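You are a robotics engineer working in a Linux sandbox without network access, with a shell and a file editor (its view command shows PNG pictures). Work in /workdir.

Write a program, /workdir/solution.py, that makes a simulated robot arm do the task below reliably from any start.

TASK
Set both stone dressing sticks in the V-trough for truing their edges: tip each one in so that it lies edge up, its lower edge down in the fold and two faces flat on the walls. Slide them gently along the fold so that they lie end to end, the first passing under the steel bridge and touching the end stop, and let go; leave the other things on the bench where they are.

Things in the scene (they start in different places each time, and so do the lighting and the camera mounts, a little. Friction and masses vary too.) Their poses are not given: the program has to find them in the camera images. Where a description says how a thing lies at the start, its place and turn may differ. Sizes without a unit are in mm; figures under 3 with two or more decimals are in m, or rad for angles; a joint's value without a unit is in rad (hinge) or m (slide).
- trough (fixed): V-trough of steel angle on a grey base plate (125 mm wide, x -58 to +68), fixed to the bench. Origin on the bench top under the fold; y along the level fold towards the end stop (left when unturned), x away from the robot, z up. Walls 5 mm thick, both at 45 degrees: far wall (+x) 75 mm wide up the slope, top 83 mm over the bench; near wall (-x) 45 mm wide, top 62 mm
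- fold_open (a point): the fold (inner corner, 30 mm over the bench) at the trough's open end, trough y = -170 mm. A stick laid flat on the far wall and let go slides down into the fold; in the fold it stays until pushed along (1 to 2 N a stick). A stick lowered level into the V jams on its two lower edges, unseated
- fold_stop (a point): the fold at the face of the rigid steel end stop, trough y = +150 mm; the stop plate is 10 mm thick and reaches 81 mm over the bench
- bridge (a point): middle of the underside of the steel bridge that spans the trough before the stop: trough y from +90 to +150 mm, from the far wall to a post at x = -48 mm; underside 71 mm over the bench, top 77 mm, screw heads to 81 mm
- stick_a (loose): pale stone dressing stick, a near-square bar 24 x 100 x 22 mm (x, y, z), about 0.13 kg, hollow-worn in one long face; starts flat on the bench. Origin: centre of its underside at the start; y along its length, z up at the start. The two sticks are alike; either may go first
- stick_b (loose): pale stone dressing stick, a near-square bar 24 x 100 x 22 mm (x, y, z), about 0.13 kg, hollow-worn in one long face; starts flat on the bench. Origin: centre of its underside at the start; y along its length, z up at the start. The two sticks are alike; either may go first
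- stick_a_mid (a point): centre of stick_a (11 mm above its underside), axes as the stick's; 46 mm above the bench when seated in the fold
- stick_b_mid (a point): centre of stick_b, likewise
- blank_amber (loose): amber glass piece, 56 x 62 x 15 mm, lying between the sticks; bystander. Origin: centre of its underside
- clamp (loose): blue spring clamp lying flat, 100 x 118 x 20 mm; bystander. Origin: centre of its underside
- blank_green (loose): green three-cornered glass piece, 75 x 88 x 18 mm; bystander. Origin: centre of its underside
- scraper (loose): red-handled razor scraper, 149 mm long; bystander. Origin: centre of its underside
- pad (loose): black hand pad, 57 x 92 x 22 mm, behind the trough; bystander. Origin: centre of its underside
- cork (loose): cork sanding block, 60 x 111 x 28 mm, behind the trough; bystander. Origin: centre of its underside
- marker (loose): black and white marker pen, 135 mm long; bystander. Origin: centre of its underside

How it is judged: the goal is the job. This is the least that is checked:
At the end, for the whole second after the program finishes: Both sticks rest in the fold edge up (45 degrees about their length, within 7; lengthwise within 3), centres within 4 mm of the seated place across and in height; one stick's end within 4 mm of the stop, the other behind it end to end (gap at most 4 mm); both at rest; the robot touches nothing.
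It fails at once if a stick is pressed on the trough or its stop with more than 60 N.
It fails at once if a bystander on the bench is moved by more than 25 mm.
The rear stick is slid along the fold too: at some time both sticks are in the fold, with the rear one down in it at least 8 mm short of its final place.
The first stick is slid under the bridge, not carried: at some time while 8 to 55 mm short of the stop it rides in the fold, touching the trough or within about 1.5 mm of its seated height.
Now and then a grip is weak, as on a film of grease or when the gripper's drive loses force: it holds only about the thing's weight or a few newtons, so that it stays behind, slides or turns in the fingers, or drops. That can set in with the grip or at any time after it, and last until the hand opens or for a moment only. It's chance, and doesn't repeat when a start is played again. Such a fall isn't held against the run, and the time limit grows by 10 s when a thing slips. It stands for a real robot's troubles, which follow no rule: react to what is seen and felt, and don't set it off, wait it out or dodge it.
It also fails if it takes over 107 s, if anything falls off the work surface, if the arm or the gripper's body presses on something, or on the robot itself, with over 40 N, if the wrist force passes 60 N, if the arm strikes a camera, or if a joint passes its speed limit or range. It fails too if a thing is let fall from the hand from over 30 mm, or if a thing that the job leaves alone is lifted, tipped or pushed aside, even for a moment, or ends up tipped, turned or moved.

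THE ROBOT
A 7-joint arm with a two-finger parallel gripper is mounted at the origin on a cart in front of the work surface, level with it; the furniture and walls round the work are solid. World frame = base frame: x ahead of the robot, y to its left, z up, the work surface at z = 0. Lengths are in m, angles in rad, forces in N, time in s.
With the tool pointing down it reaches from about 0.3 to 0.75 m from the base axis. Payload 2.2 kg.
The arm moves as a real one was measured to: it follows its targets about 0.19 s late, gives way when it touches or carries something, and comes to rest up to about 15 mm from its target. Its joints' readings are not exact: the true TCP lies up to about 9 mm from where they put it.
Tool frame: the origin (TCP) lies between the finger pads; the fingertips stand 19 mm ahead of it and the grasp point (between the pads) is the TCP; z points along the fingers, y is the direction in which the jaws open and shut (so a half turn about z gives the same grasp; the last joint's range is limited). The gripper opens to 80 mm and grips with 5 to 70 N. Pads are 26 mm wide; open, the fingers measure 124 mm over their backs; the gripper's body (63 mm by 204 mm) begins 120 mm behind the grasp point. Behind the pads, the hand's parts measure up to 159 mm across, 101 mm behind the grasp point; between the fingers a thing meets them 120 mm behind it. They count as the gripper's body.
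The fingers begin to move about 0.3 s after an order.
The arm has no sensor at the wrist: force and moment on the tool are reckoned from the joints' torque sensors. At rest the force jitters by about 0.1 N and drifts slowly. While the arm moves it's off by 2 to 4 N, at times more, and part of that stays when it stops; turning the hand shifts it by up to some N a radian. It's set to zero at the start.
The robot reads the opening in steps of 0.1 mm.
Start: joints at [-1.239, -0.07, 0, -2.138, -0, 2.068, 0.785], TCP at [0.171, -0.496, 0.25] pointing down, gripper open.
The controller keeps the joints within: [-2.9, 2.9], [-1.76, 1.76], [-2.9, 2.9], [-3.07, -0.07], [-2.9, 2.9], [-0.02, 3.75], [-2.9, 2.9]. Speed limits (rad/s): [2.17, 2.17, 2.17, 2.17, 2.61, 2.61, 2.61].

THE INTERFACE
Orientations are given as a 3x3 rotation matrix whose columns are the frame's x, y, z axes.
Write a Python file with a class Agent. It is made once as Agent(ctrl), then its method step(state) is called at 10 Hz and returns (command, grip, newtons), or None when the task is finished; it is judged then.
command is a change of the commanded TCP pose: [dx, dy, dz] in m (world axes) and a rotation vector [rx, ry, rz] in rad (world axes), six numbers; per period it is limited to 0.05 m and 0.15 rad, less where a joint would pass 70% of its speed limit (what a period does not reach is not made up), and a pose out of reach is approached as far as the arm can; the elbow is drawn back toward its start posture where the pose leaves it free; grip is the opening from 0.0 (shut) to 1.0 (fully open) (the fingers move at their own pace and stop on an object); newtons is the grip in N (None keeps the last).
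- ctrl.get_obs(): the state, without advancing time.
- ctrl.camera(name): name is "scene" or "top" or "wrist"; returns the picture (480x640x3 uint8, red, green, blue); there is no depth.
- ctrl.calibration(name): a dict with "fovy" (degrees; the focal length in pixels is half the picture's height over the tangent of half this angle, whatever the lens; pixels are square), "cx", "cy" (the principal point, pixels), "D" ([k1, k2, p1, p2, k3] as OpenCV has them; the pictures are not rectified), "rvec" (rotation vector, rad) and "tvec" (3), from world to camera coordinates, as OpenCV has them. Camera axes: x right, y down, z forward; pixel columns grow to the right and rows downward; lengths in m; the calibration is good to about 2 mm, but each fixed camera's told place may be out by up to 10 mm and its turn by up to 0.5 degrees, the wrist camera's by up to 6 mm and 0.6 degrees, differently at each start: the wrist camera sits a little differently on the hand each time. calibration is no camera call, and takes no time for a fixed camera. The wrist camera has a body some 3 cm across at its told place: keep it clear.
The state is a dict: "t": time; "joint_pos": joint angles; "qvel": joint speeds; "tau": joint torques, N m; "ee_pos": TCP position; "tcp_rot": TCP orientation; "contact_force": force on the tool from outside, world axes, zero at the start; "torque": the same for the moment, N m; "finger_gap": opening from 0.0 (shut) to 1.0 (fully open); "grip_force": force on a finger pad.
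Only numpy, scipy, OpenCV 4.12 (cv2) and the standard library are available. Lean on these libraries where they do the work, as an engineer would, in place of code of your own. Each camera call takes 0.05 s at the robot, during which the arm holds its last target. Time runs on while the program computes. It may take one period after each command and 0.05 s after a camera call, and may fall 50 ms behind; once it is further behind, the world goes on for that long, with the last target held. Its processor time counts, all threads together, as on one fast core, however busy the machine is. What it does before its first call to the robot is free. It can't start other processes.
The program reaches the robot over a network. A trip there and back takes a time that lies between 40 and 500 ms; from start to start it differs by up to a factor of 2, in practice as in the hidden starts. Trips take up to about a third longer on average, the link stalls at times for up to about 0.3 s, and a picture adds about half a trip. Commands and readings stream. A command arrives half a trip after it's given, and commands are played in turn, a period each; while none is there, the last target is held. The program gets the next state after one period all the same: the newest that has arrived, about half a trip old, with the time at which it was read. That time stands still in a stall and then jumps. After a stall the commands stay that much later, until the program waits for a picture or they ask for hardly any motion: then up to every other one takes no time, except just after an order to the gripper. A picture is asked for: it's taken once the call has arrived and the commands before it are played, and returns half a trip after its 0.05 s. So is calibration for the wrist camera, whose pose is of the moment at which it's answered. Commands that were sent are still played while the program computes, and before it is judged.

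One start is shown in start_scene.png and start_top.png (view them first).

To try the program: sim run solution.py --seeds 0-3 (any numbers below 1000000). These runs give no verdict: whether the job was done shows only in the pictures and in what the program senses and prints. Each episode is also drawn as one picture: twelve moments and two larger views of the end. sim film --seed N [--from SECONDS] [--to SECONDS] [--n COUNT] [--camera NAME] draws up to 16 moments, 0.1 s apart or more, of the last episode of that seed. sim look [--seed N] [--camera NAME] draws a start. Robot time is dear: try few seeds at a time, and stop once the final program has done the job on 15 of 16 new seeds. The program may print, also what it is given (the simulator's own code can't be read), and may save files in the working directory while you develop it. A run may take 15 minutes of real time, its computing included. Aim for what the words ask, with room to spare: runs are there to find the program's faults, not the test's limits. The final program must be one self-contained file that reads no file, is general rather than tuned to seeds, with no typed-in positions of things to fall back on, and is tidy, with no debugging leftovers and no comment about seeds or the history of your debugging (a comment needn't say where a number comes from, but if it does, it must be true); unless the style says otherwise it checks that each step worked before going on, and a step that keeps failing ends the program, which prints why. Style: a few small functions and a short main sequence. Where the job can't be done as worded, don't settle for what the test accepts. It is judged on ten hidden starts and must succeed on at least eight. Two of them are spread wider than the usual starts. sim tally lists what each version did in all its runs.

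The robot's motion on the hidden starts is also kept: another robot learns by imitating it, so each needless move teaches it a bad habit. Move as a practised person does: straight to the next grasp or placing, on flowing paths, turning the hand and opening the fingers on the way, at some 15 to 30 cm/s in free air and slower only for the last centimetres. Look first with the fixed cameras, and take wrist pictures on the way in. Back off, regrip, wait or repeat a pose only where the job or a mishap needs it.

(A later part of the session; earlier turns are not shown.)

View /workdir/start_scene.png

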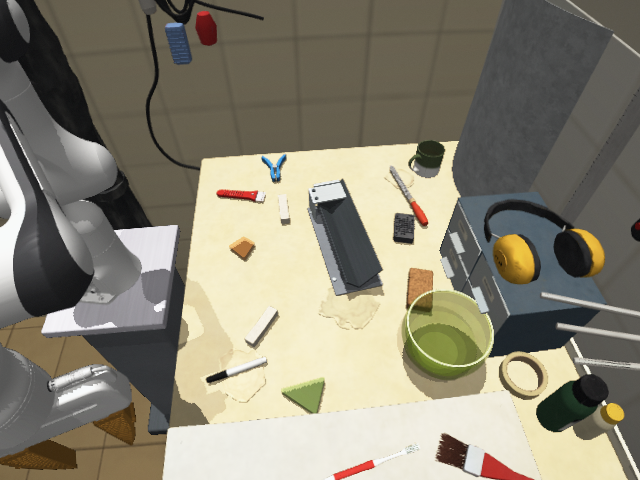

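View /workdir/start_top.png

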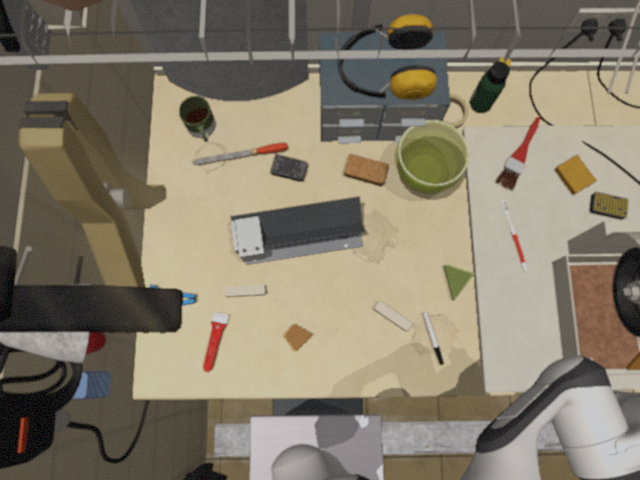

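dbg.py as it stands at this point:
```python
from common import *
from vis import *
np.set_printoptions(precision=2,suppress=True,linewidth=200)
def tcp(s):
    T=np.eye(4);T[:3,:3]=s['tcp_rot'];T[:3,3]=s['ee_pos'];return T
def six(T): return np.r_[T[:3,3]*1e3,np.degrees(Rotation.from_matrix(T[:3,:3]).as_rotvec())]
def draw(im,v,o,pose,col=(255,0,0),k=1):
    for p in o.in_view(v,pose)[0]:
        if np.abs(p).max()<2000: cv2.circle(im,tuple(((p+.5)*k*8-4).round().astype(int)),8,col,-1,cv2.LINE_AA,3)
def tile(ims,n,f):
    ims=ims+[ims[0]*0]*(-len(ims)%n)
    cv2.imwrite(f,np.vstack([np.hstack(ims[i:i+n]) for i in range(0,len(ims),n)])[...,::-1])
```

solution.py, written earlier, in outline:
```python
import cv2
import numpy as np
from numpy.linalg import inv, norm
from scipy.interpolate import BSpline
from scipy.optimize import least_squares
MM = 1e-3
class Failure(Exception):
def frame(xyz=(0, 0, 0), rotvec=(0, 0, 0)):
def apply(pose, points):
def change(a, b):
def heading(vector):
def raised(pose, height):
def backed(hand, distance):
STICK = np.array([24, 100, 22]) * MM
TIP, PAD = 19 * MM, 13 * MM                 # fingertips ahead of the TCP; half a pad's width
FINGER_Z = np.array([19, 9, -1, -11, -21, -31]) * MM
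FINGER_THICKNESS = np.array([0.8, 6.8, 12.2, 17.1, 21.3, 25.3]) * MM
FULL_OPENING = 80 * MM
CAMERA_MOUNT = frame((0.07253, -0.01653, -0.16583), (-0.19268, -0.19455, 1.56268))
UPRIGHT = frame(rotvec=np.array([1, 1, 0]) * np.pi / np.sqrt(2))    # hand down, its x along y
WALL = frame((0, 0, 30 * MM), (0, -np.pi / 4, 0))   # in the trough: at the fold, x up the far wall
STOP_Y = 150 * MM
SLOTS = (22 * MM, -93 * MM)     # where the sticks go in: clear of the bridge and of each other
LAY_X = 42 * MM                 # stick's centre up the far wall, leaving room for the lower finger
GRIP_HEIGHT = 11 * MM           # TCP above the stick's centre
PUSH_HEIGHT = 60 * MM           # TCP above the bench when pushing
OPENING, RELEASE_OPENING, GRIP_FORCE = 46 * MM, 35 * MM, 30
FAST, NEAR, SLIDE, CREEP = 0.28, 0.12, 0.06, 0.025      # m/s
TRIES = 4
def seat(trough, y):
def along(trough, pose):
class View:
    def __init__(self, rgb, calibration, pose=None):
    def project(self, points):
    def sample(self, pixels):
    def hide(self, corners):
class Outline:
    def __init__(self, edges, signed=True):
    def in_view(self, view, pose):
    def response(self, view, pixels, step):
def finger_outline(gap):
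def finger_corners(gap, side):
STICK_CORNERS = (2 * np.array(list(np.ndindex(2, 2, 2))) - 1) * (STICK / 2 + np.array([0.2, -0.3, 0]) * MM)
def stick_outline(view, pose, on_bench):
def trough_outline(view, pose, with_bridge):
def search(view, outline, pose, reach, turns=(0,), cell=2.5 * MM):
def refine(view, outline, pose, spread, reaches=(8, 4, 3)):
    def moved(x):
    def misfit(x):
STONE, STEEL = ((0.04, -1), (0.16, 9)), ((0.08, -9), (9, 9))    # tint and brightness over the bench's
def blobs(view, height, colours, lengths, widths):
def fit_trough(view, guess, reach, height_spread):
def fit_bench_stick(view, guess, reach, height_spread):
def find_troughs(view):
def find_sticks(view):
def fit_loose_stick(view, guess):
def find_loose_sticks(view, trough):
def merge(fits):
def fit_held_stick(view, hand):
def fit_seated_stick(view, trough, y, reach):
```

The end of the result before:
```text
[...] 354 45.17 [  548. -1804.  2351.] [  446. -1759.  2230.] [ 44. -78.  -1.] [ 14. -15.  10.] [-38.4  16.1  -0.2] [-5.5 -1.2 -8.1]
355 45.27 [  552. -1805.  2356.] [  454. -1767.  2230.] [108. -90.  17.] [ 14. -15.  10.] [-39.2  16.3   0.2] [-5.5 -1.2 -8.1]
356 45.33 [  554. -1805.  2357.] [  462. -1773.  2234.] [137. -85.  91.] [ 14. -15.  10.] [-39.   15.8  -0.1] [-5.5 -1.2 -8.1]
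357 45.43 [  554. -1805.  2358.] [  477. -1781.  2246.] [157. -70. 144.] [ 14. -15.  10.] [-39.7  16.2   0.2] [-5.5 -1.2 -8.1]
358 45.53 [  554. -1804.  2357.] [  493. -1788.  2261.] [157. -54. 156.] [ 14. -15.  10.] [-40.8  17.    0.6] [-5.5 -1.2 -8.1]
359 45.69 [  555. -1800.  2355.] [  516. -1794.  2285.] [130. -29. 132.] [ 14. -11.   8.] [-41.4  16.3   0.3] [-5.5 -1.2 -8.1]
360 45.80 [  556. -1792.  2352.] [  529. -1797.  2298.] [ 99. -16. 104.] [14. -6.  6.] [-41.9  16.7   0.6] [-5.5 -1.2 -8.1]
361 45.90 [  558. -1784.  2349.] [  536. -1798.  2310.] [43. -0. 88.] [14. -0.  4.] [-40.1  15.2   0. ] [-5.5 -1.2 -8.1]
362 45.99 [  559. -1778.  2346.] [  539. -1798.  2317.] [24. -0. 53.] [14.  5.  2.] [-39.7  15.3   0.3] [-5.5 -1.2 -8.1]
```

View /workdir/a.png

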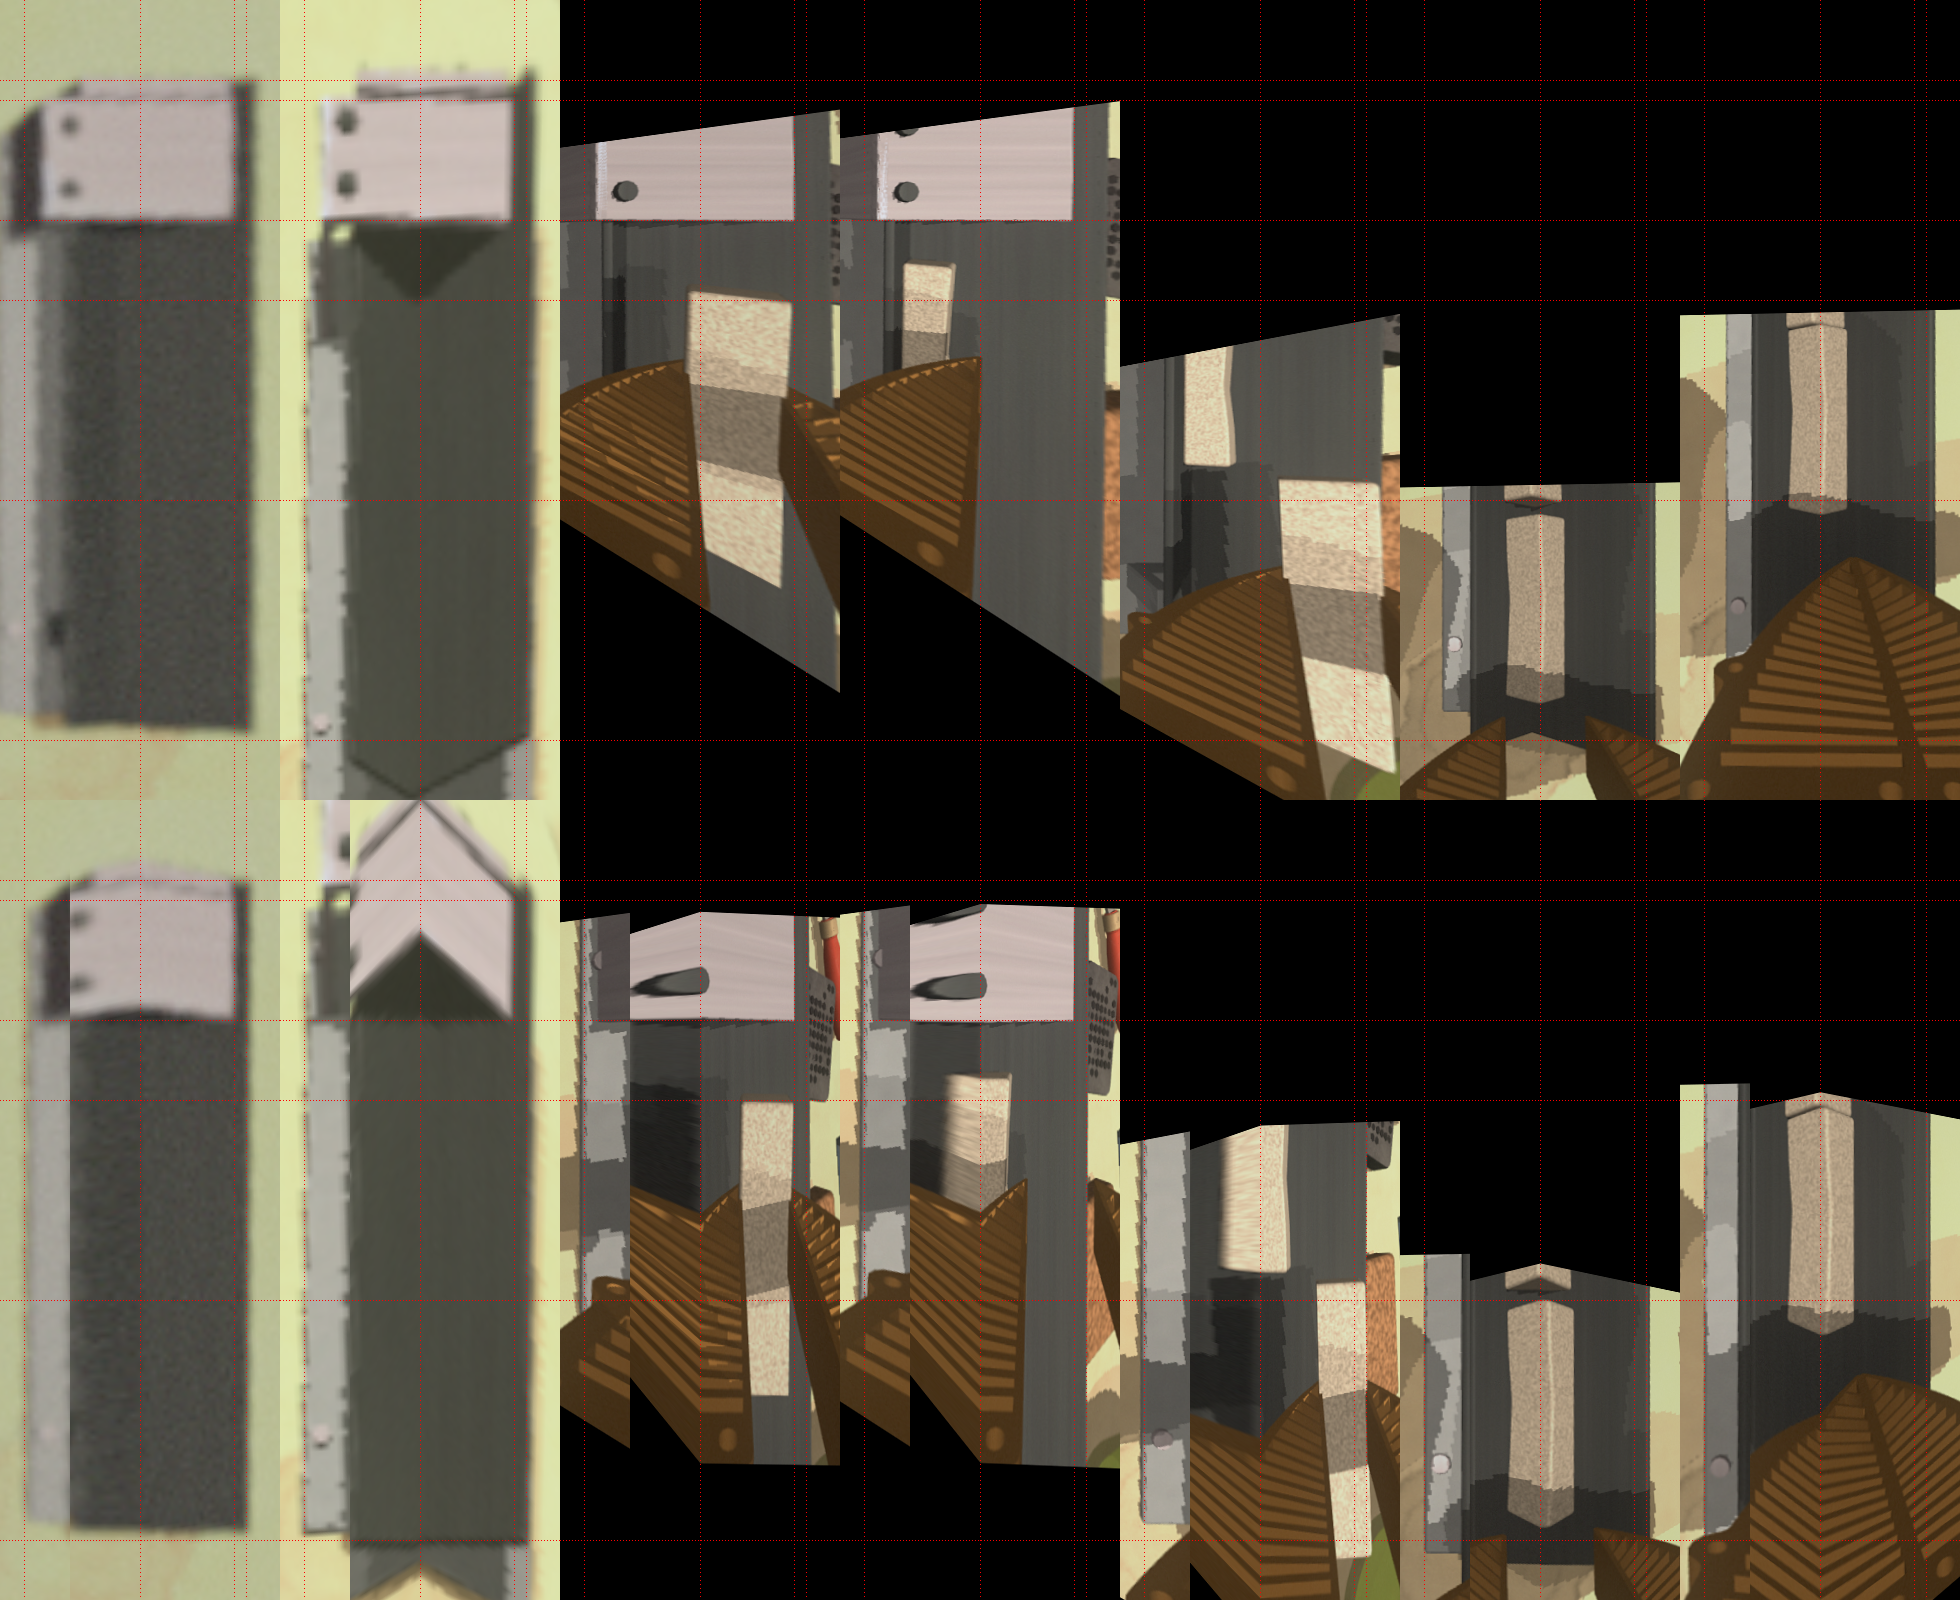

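```bash
cd /workdir; cat > t9.py <<'E'
from dbg import *
import solution as S,sys
R=pickle.load(open(sys.argv[1],'rb'));L=R['log']
for i in range(int(sys.argv[2]),int(sys.argv[3])):
    s,g,q,o,tr,r,lead=L[i];print(i,'%.2f'%s['t'],q+lead,s['joint_pos'],np.linalg.norm(r[0][3:]).round(3),np.degrees(np.linalg.norm(S.change(g,S.kinematics(q)[0])[3:])).round(1))
E
python3 t9.py d/r_614_93.pkl 254 284; echo;  python3 t9.py d/r_614_93.pkl 54 104
```

```text
254 30.83 [ 0.27  0.25  0.01 -2.43 -0.    2.67 -1.52] [ 0.26  0.23  0.03 -2.44 -0.01  2.66 -1.52] 0.0 0.0
255 30.96 [ 0.27  0.25  0.01 -2.43 -0.    2.66 -1.53] [ 0.26  0.23  0.03 -2.44 -0.01  2.66 -1.52] 0.001 0.0
256 31.04 [ 0.27  0.21  0.01 -2.44  0.    2.64 -1.53] [ 0.26  0.23  0.03 -2.44 -0.01  2.66 -1.52] 0.007 0.0
257 31.12 [ 0.27  0.18  0.01 -2.44  0.01  2.61 -1.52] [ 0.26  0.23  0.03 -2.44 -0.01  2.66 -1.52] 0.015 0.0
258 31.23 [ 0.26  0.12  0.01 -2.45  0.02  2.57 -1.51] [ 0.26  0.23  0.03 -2.44 -0.01  2.66 -1.52] 0.042 0.0
259 31.37 [ 0.25  0.05  0.   -2.46  0.05  2.56 -1.5 ] [ 0.26  0.23  0.03 -2.44 -0.01  2.66 -1.52] 0.058 0.0
260 31.47 [ 0.23 -0.01 -0.01 -2.5   0.09  2.6  -1.48] [ 0.26  0.23  0.03 -2.44 -0.01  2.66 -1.52] 0.115 0.0
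261 31.54 [ 0.22 -0.06 -0.03 -2.53  0.14  2.65 -1.46] [ 0.26  0.23  0.03 -2.44 -0.01  2.66 -1.52] 0.114 0.0
262 31.62 [ 0.2  -0.09 -0.04 -2.57  0.18  2.72 -1.43] [ 0.26  0.23  0.03 -2.44 -0.01  2.66 -1.52] 0.115 0.0
263 31.73 [ 0.2  -0.1  -0.05 -2.6   0.23  2.8  -1.4 ] [ 0.26  0.22  0.03 -2.44 -0.01  2.65 -1.52] 0.114 0.0
264 31.86 [ 0.19 -0.11 -0.06 -2.64  0.28  2.89 -1.37] [ 0.26  0.18  0.02 -2.44 -0.01  2.63 -1.5 ] 0.114 0.0
265 31.96 [ 0.19 -0.1  -0.06 -2.67  0.32  2.98 -1.32] [ 0.26  0.13  0.01 -2.44  0.01  2.61 -1.49] 0.11 0.0
266 31.99 [ 0.19 -0.07 -0.06 -2.69  0.36  3.09 -1.27] [ 0.26  0.12  0.   -2.44  0.02  2.61 -1.48] 0.104 0.0
267 32.07 [ 0.19 -0.04 -0.04 -2.71  0.4   3.2  -1.21] [ 0.25  0.07 -0.01 -2.45  0.04  2.61 -1.47] 0.106 0.2
268 32.23 [ 0.2  -0.01 -0.04 -2.72  0.43  3.31 -1.16] [ 0.22 -0.02 -0.03 -2.49  0.1   2.65 -1.44] 0.099 0.4
269 32.37 [ 0.21  0.04 -0.02 -2.72  0.48  3.42 -1.12] [ 0.2  -0.07 -0.05 -2.55  0.16  2.75 -1.4 ] 0.101 0.5
270 32.48 [ 0.22  0.1  -0.02 -2.68  0.54  3.52 -1.09] [ 0.19 -0.08 -0.06 -2.59  0.2   2.84 -1.35] 0.106 0.3
271 32.57 [ 0.23  0.16 -0.02 -2.66  0.57  3.6  -1.04] [ 0.18 -0.09 -0.06 -2.63  0.22  2.92 -1.29] 0.073 0.0
272 32.62 [ 0.23  0.2  -0.02 -2.64  0.54  3.66 -1.  ] [ 0.17 -0.08 -0.06 -2.65  0.22  2.98 -1.25] 0.031 0.1
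273 32.70 [ 0.22  0.23 -0.03 -2.63  0.5   3.68 -0.97] [ 0.15 -0.07 -0.04 -2.68  0.21  3.06 -1.17] 0.014 0.2
274 32.83 [ 0.22  0.25 -0.04 -2.62  0.48  3.68 -0.96] [ 0.04 -0.06  0.07 -2.71  0.19  3.16 -1.08] 0.004 0.4
275 32.96 [ 0.23  0.25 -0.05 -2.62  0.47  3.68 -0.95] [-0.07 -0.04  0.2  -2.71  0.31  3.21 -1.11] 0.007 0.5
276 33.07 [ 0.24  0.26 -0.06 -2.62  0.46  3.68 -0.94] [-0.12 -0.03  0.29 -2.7   0.47  3.27 -1.21] 0.001 0.5
277 33.17 [ 0.25  0.26 -0.07 -2.62  0.46  3.68 -0.93] [-0.12 -0.    0.32 -2.69  0.56  3.33 -1.25] 0.002 0.5
278 33.27 [ 0.26  0.26 -0.08 -2.62  0.45  3.68 -0.93] [-0.12  0.03  0.33 -2.69  0.57  3.39 -1.25] 0.002 0.5
279 33.37 [ 0.26  0.26 -0.09 -2.62  0.45  3.68 -0.92] [-0.13  0.07  0.32 -2.68  0.57  3.44 -1.24] 0.002 0.4
280 33.47 [-0.07  0.16  0.24 -2.63  0.49  3.49 -1.15] [-0.13  0.1   0.32 -2.67  0.55  3.46 -1.23] 0.019 0.0
281 34.03 [-0.06  0.2   0.23 -2.62  0.49  3.54 -1.12] [-0.08  0.14  0.25 -2.65  0.49  3.47 -1.18] 0.042 0.1
282 34.13 [-0.04  0.25  0.22 -2.6   0.5   3.62 -1.08] [-0.08  0.14  0.25 -2.65  0.48  3.47 -1.18] 0.062 0.1
283 34.27 [-0.03  0.31  0.2  -2.58  0.49  3.68 -1.04] [-0.08  0.14  0.25 -2.65  0.48  3.47 -1.18] 0.043 0.2

54 7.32 [-0.36  0.23  0.09 -2.46 -0.03  2.69 -1.  ] [-0.39  0.22  0.12 -2.47 -0.05  2.68 -0.99] 0.001 0.0
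55 7.44 [-0.36  0.23  0.09 -2.46 -0.03  2.69 -1.  ] [-0.39  0.22  0.12 -2.47 -0.05  2.68 -0.99] 0.0 0.0
56 7.57 [-0.35  0.22  0.09 -2.46 -0.02  2.68 -1.  ] [-0.39  0.22  0.12 -2.47 -0.05  2.68 -0.99] 0.001 0.0
57 7.62 [-0.35  0.18  0.09 -2.46 -0.02  2.65 -1.01] [-0.39  0.22  0.11 -2.47 -0.05  2.68 -0.99] 0.003 0.0
58 7.68 [-0.35  0.15  0.09 -2.48 -0.01  2.62 -1.01] [-0.39  0.22  0.11 -2.47 -0.05  2.68 -0.99] 0.009 0.0
59 7.87 [-0.35  0.09  0.11 -2.49  0.02  2.59 -1.03] [-0.38  0.22  0.11 -2.46 -0.05  2.68 -0.99] 0.015 0.0
60 7.94 [-0.35  0.02  0.12 -2.51  0.09  2.58 -1.08] [-0.38  0.22  0.11 -2.46 -0.05  2.68 -0.99] 0.047 0.1
61 8.07 [-0.34 -0.05  0.13 -2.54  0.19  2.62 -1.15] [-0.37  0.22  0.1  -2.46 -0.04  2.68 -0.99] 0.09 0.1
62 8.18 [-0.3  -0.09  0.14 -2.58  0.33  2.67 -1.23] [-0.37  0.22  0.1  -2.46 -0.04  2.68 -0.99] 0.09 0.2
63 8.28 [-0.26 -0.12  0.14 -2.62  0.46  2.75 -1.3 ] [-0.37  0.21  0.1  -2.46 -0.04  2.67 -0.99] 0.082 0.8
64 8.38 [-0.2  -0.13  0.15 -2.64  0.6   2.84 -1.36] [-0.36  0.19  0.1  -2.46 -0.03  2.66 -0.99] 0.077 1.1
65 8.40 [-0.13 -0.09  0.16 -2.66  0.73  2.95 -1.4 ] [-0.36  0.18  0.1  -2.46 -0.02  2.65 -1.  ] 0.051 1.1
66 8.50 [-0.06 -0.06  0.19 -2.66  0.85  3.09 -1.42] [-0.35  0.14  0.1  -2.47  0.01  2.62 -1.02] 0.076 1.1
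67 8.65 [ 0.   -0.02  0.23 -2.62  0.91  3.22 -1.36] [-0.34  0.06  0.11 -2.48  0.11  2.61 -1.08] 0.106 1.2
68 8.75 [ 0.05  0.05  0.26 -2.6   0.94  3.36 -1.31] [-0.32  0.    0.12 -2.51  0.22  2.63 -1.15] 0.069 1.1
69 8.87 [ 0.11  0.12  0.27 -2.57  0.97  3.49 -1.28] [-0.28 -0.05  0.13 -2.55  0.36  2.69 -1.23] 0.069 1.1
70 8.96 [ 0.19  0.22  0.26 -2.51  1.04  3.63 -1.33] [-0.24 -0.08  0.13 -2.58  0.48  2.76 -1.29] 0.083 0.9
71 9.06 [ 0.26  0.28  0.22 -2.45  1.1   3.68 -1.36] [-0.17 -0.09  0.14 -2.62  0.62  2.85 -1.34] 0.034 0.8
72 9.18 [ 0.33  0.31  0.16 -2.42  1.12  3.68 -1.36] [-0.09 -0.08  0.17 -2.65  0.77  3.01 -1.37] 0.009 1.3
73 9.28 [ 0.38  0.33  0.11 -2.41  1.09  3.68 -1.31] [-0.02 -0.05  0.2  -2.65  0.85  3.14 -1.36] 0.02 1.1
74 9.38 [ 0.41  0.34  0.07 -2.41  1.06  3.68 -1.29] [ 0.02 -0.01  0.25 -2.64  0.89  3.27 -1.33] 0.021 0.8
75 9.47 [ 0.44  0.34  0.04 -2.42  1.04  3.68 -1.27] [ 0.07  0.04  0.27 -2.62  0.93  3.39 -1.3 ] 0.007 0.6
76 9.56 [ 0.47  0.35  0.02 -2.43  1.03  3.68 -1.25] [ 0.13  0.09  0.27 -2.6   0.97  3.49 -1.3 ] 0.009 0.4
77 9.65 [ 0.49  0.35 -0.   -2.45  1.02  3.68 -1.24] [ 0.19  0.16  0.25 -2.56  1.02  3.58 -1.3 ] 0.008 0.2
78 9.75 [ 0.5   0.35 -0.02 -2.45  1.01  3.68 -1.22] [ 0.25  0.23  0.23 -2.51  1.06  3.63 -1.31] 0.002 0.1
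79 9.88 [ 0.45  0.36  0.04 -2.44  1.03  3.67 -1.26] [ 0.3   0.29  0.19 -2.46  1.07  3.65 -1.31] 0.01 0.0
80 10.60 [ 0.46  0.39  0.02 -2.4   1.01  3.68 -1.24] [ 0.43  0.35  0.05 -2.44  1.05  3.67 -1.28] 0.024 0.0
81 10.68 [ 0.48  0.42 -0.01 -2.37  0.99  3.68 -1.22] [ 0.43  0.35  0.05 -2.44  1.05  3.67 -1.28] 0.009 0.2
82 10.78 [ 0.5   0.45 -0.03 -2.35  0.96  3.68 -1.19] [ 0.43  0.35  0.05 -2.44  1.05  3.67 -1.28] 0.005 0.4
83 10.91 [ 0.52  0.47 -0.05 -2.34  0.93  3.68 -1.16] [ 0.43  0.35  0.05 -2.44  1.05  3.67 -1.28] 0.004 0.4
84 10.99 [ 0.54  0.48 -0.08 -2.34  0.91  3.68 -1.13] [ 0.44  0.35  0.05 -2.44  1.05  3.67 -1.28] 0.003 0.3
85 11.08 [ 0.55  0.49 -0.09 -2.34  0.89  3.68 -1.11] [ 0.45  0.35  0.03 -2.44  1.04  3.67 -1.27] 0.003 0.2
86 11.17 [ 0.56  0.5  -0.11 -2.34  0.87  3.68 -1.09] [ 0.46  0.36  0.02 -2.43  1.02  3.67 -1.26] 0.002 0.2
87 11.27 [ 0.57  0.51 -0.12 -2.34  0.86  3.68 -1.07] [ 0.48  0.37 -0.01 -2.42  1.    3.67 -1.24] 0.002 0.1
88 11.32 [ 0.58  0.52 -0.14 -2.34  0.84  3.68 -1.05] [ 0.49  0.38 -0.02 -2.41  0.99  3.67 -1.22] 0.001 0.1
89 11.42 [ 0.59  0.52 -0.15 -2.33  0.83  3.68 -1.03] [ 0.5   0.41 -0.04 -2.39  0.97  3.67 -1.2 ] 0.002 0.0
90 11.58 [ 0.6   0.53 -0.16 -2.33  0.81  3.67 -1.01] [ 0.53  0.45 -0.07 -2.37  0.93  3.67 -1.16] 0.005 0.0
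91 11.68 [ 0.61  0.53 -0.17 -2.34  0.8   3.66 -1.  ] [ 0.54  0.46 -0.09 -2.36  0.91  3.67 -1.14] 0.009 0.0
92 11.73 [ 0.62  0.53 -0.18 -2.35  0.79  3.65 -0.98] [ 0.55  0.47 -0.1  -2.36  0.9   3.67 -1.12] 0.011 0.0
93 11.87 [ 0.63  0.53 -0.2  -2.35  0.78  3.65 -0.97] [ 0.57  0.48 -0.12 -2.36  0.88  3.67 -1.09] 0.007 0.0
94 12.02 [ 0.64  0.53 -0.21 -2.36  0.77  3.65 -0.96] [ 0.59  0.5  -0.14 -2.36  0.85  3.67 -1.06] 0.006 0.0
95 12.12 [ 0.65  0.54 -0.22 -2.37  0.77  3.64 -0.95] [ 0.6   0.5  -0.16 -2.36  0.84  3.67 -1.04] 0.006 0.0
96 12.22 [ 0.66  0.54 -0.23 -2.38  0.76  3.64 -0.94] [ 0.61  0.5  -0.17 -2.36  0.83  3.67 -1.03] 0.003 0.0
97 12.32 [ 0.67  0.54 -0.25 -2.38  0.75  3.64 -0.93] [ 0.62  0.5  -0.18 -2.36  0.82  3.67 -1.02] 0.0 0.0
98 12.42 [ 0.69  0.53 -0.26 -2.38  0.75  3.63 -0.92] [ 0.63  0.51 -0.19 -2.36  0.81  3.67 -1.  ] 0.007 0.0
99 12.52 [ 0.71  0.49 -0.27 -2.4   0.78  3.63 -0.93] [ 0.64  0.51 -0.2  -2.37  0.8   3.67 -0.99] 0.032 0.1
100 12.57 [ 0.75  0.45 -0.3  -2.43  0.82  3.63 -0.97] [ 0.65  0.51 -0.21 -2.37  0.8   3.67 -0.98] 0.021 0.2
101 12.68 [ 0.79  0.42 -0.32 -2.45  0.85  3.63 -0.99] [ 0.66  0.51 -0.22 -2.38  0.79  3.67 -0.97] 0.001 0.2
102 12.80 [ 0.83  0.39 -0.35 -2.48  0.89  3.62 -1.02] [ 0.67  0.52 -0.24 -2.38  0.77  3.66 -0.95] 0.001 0.3
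103 12.91 [ 0.87  0.36 -0.38 -2.49  0.93  3.61 -1.05] [ 0.69  0.52 -0.25 -2.38  0.77  3.66 -0.94] 0.002 0.4
```

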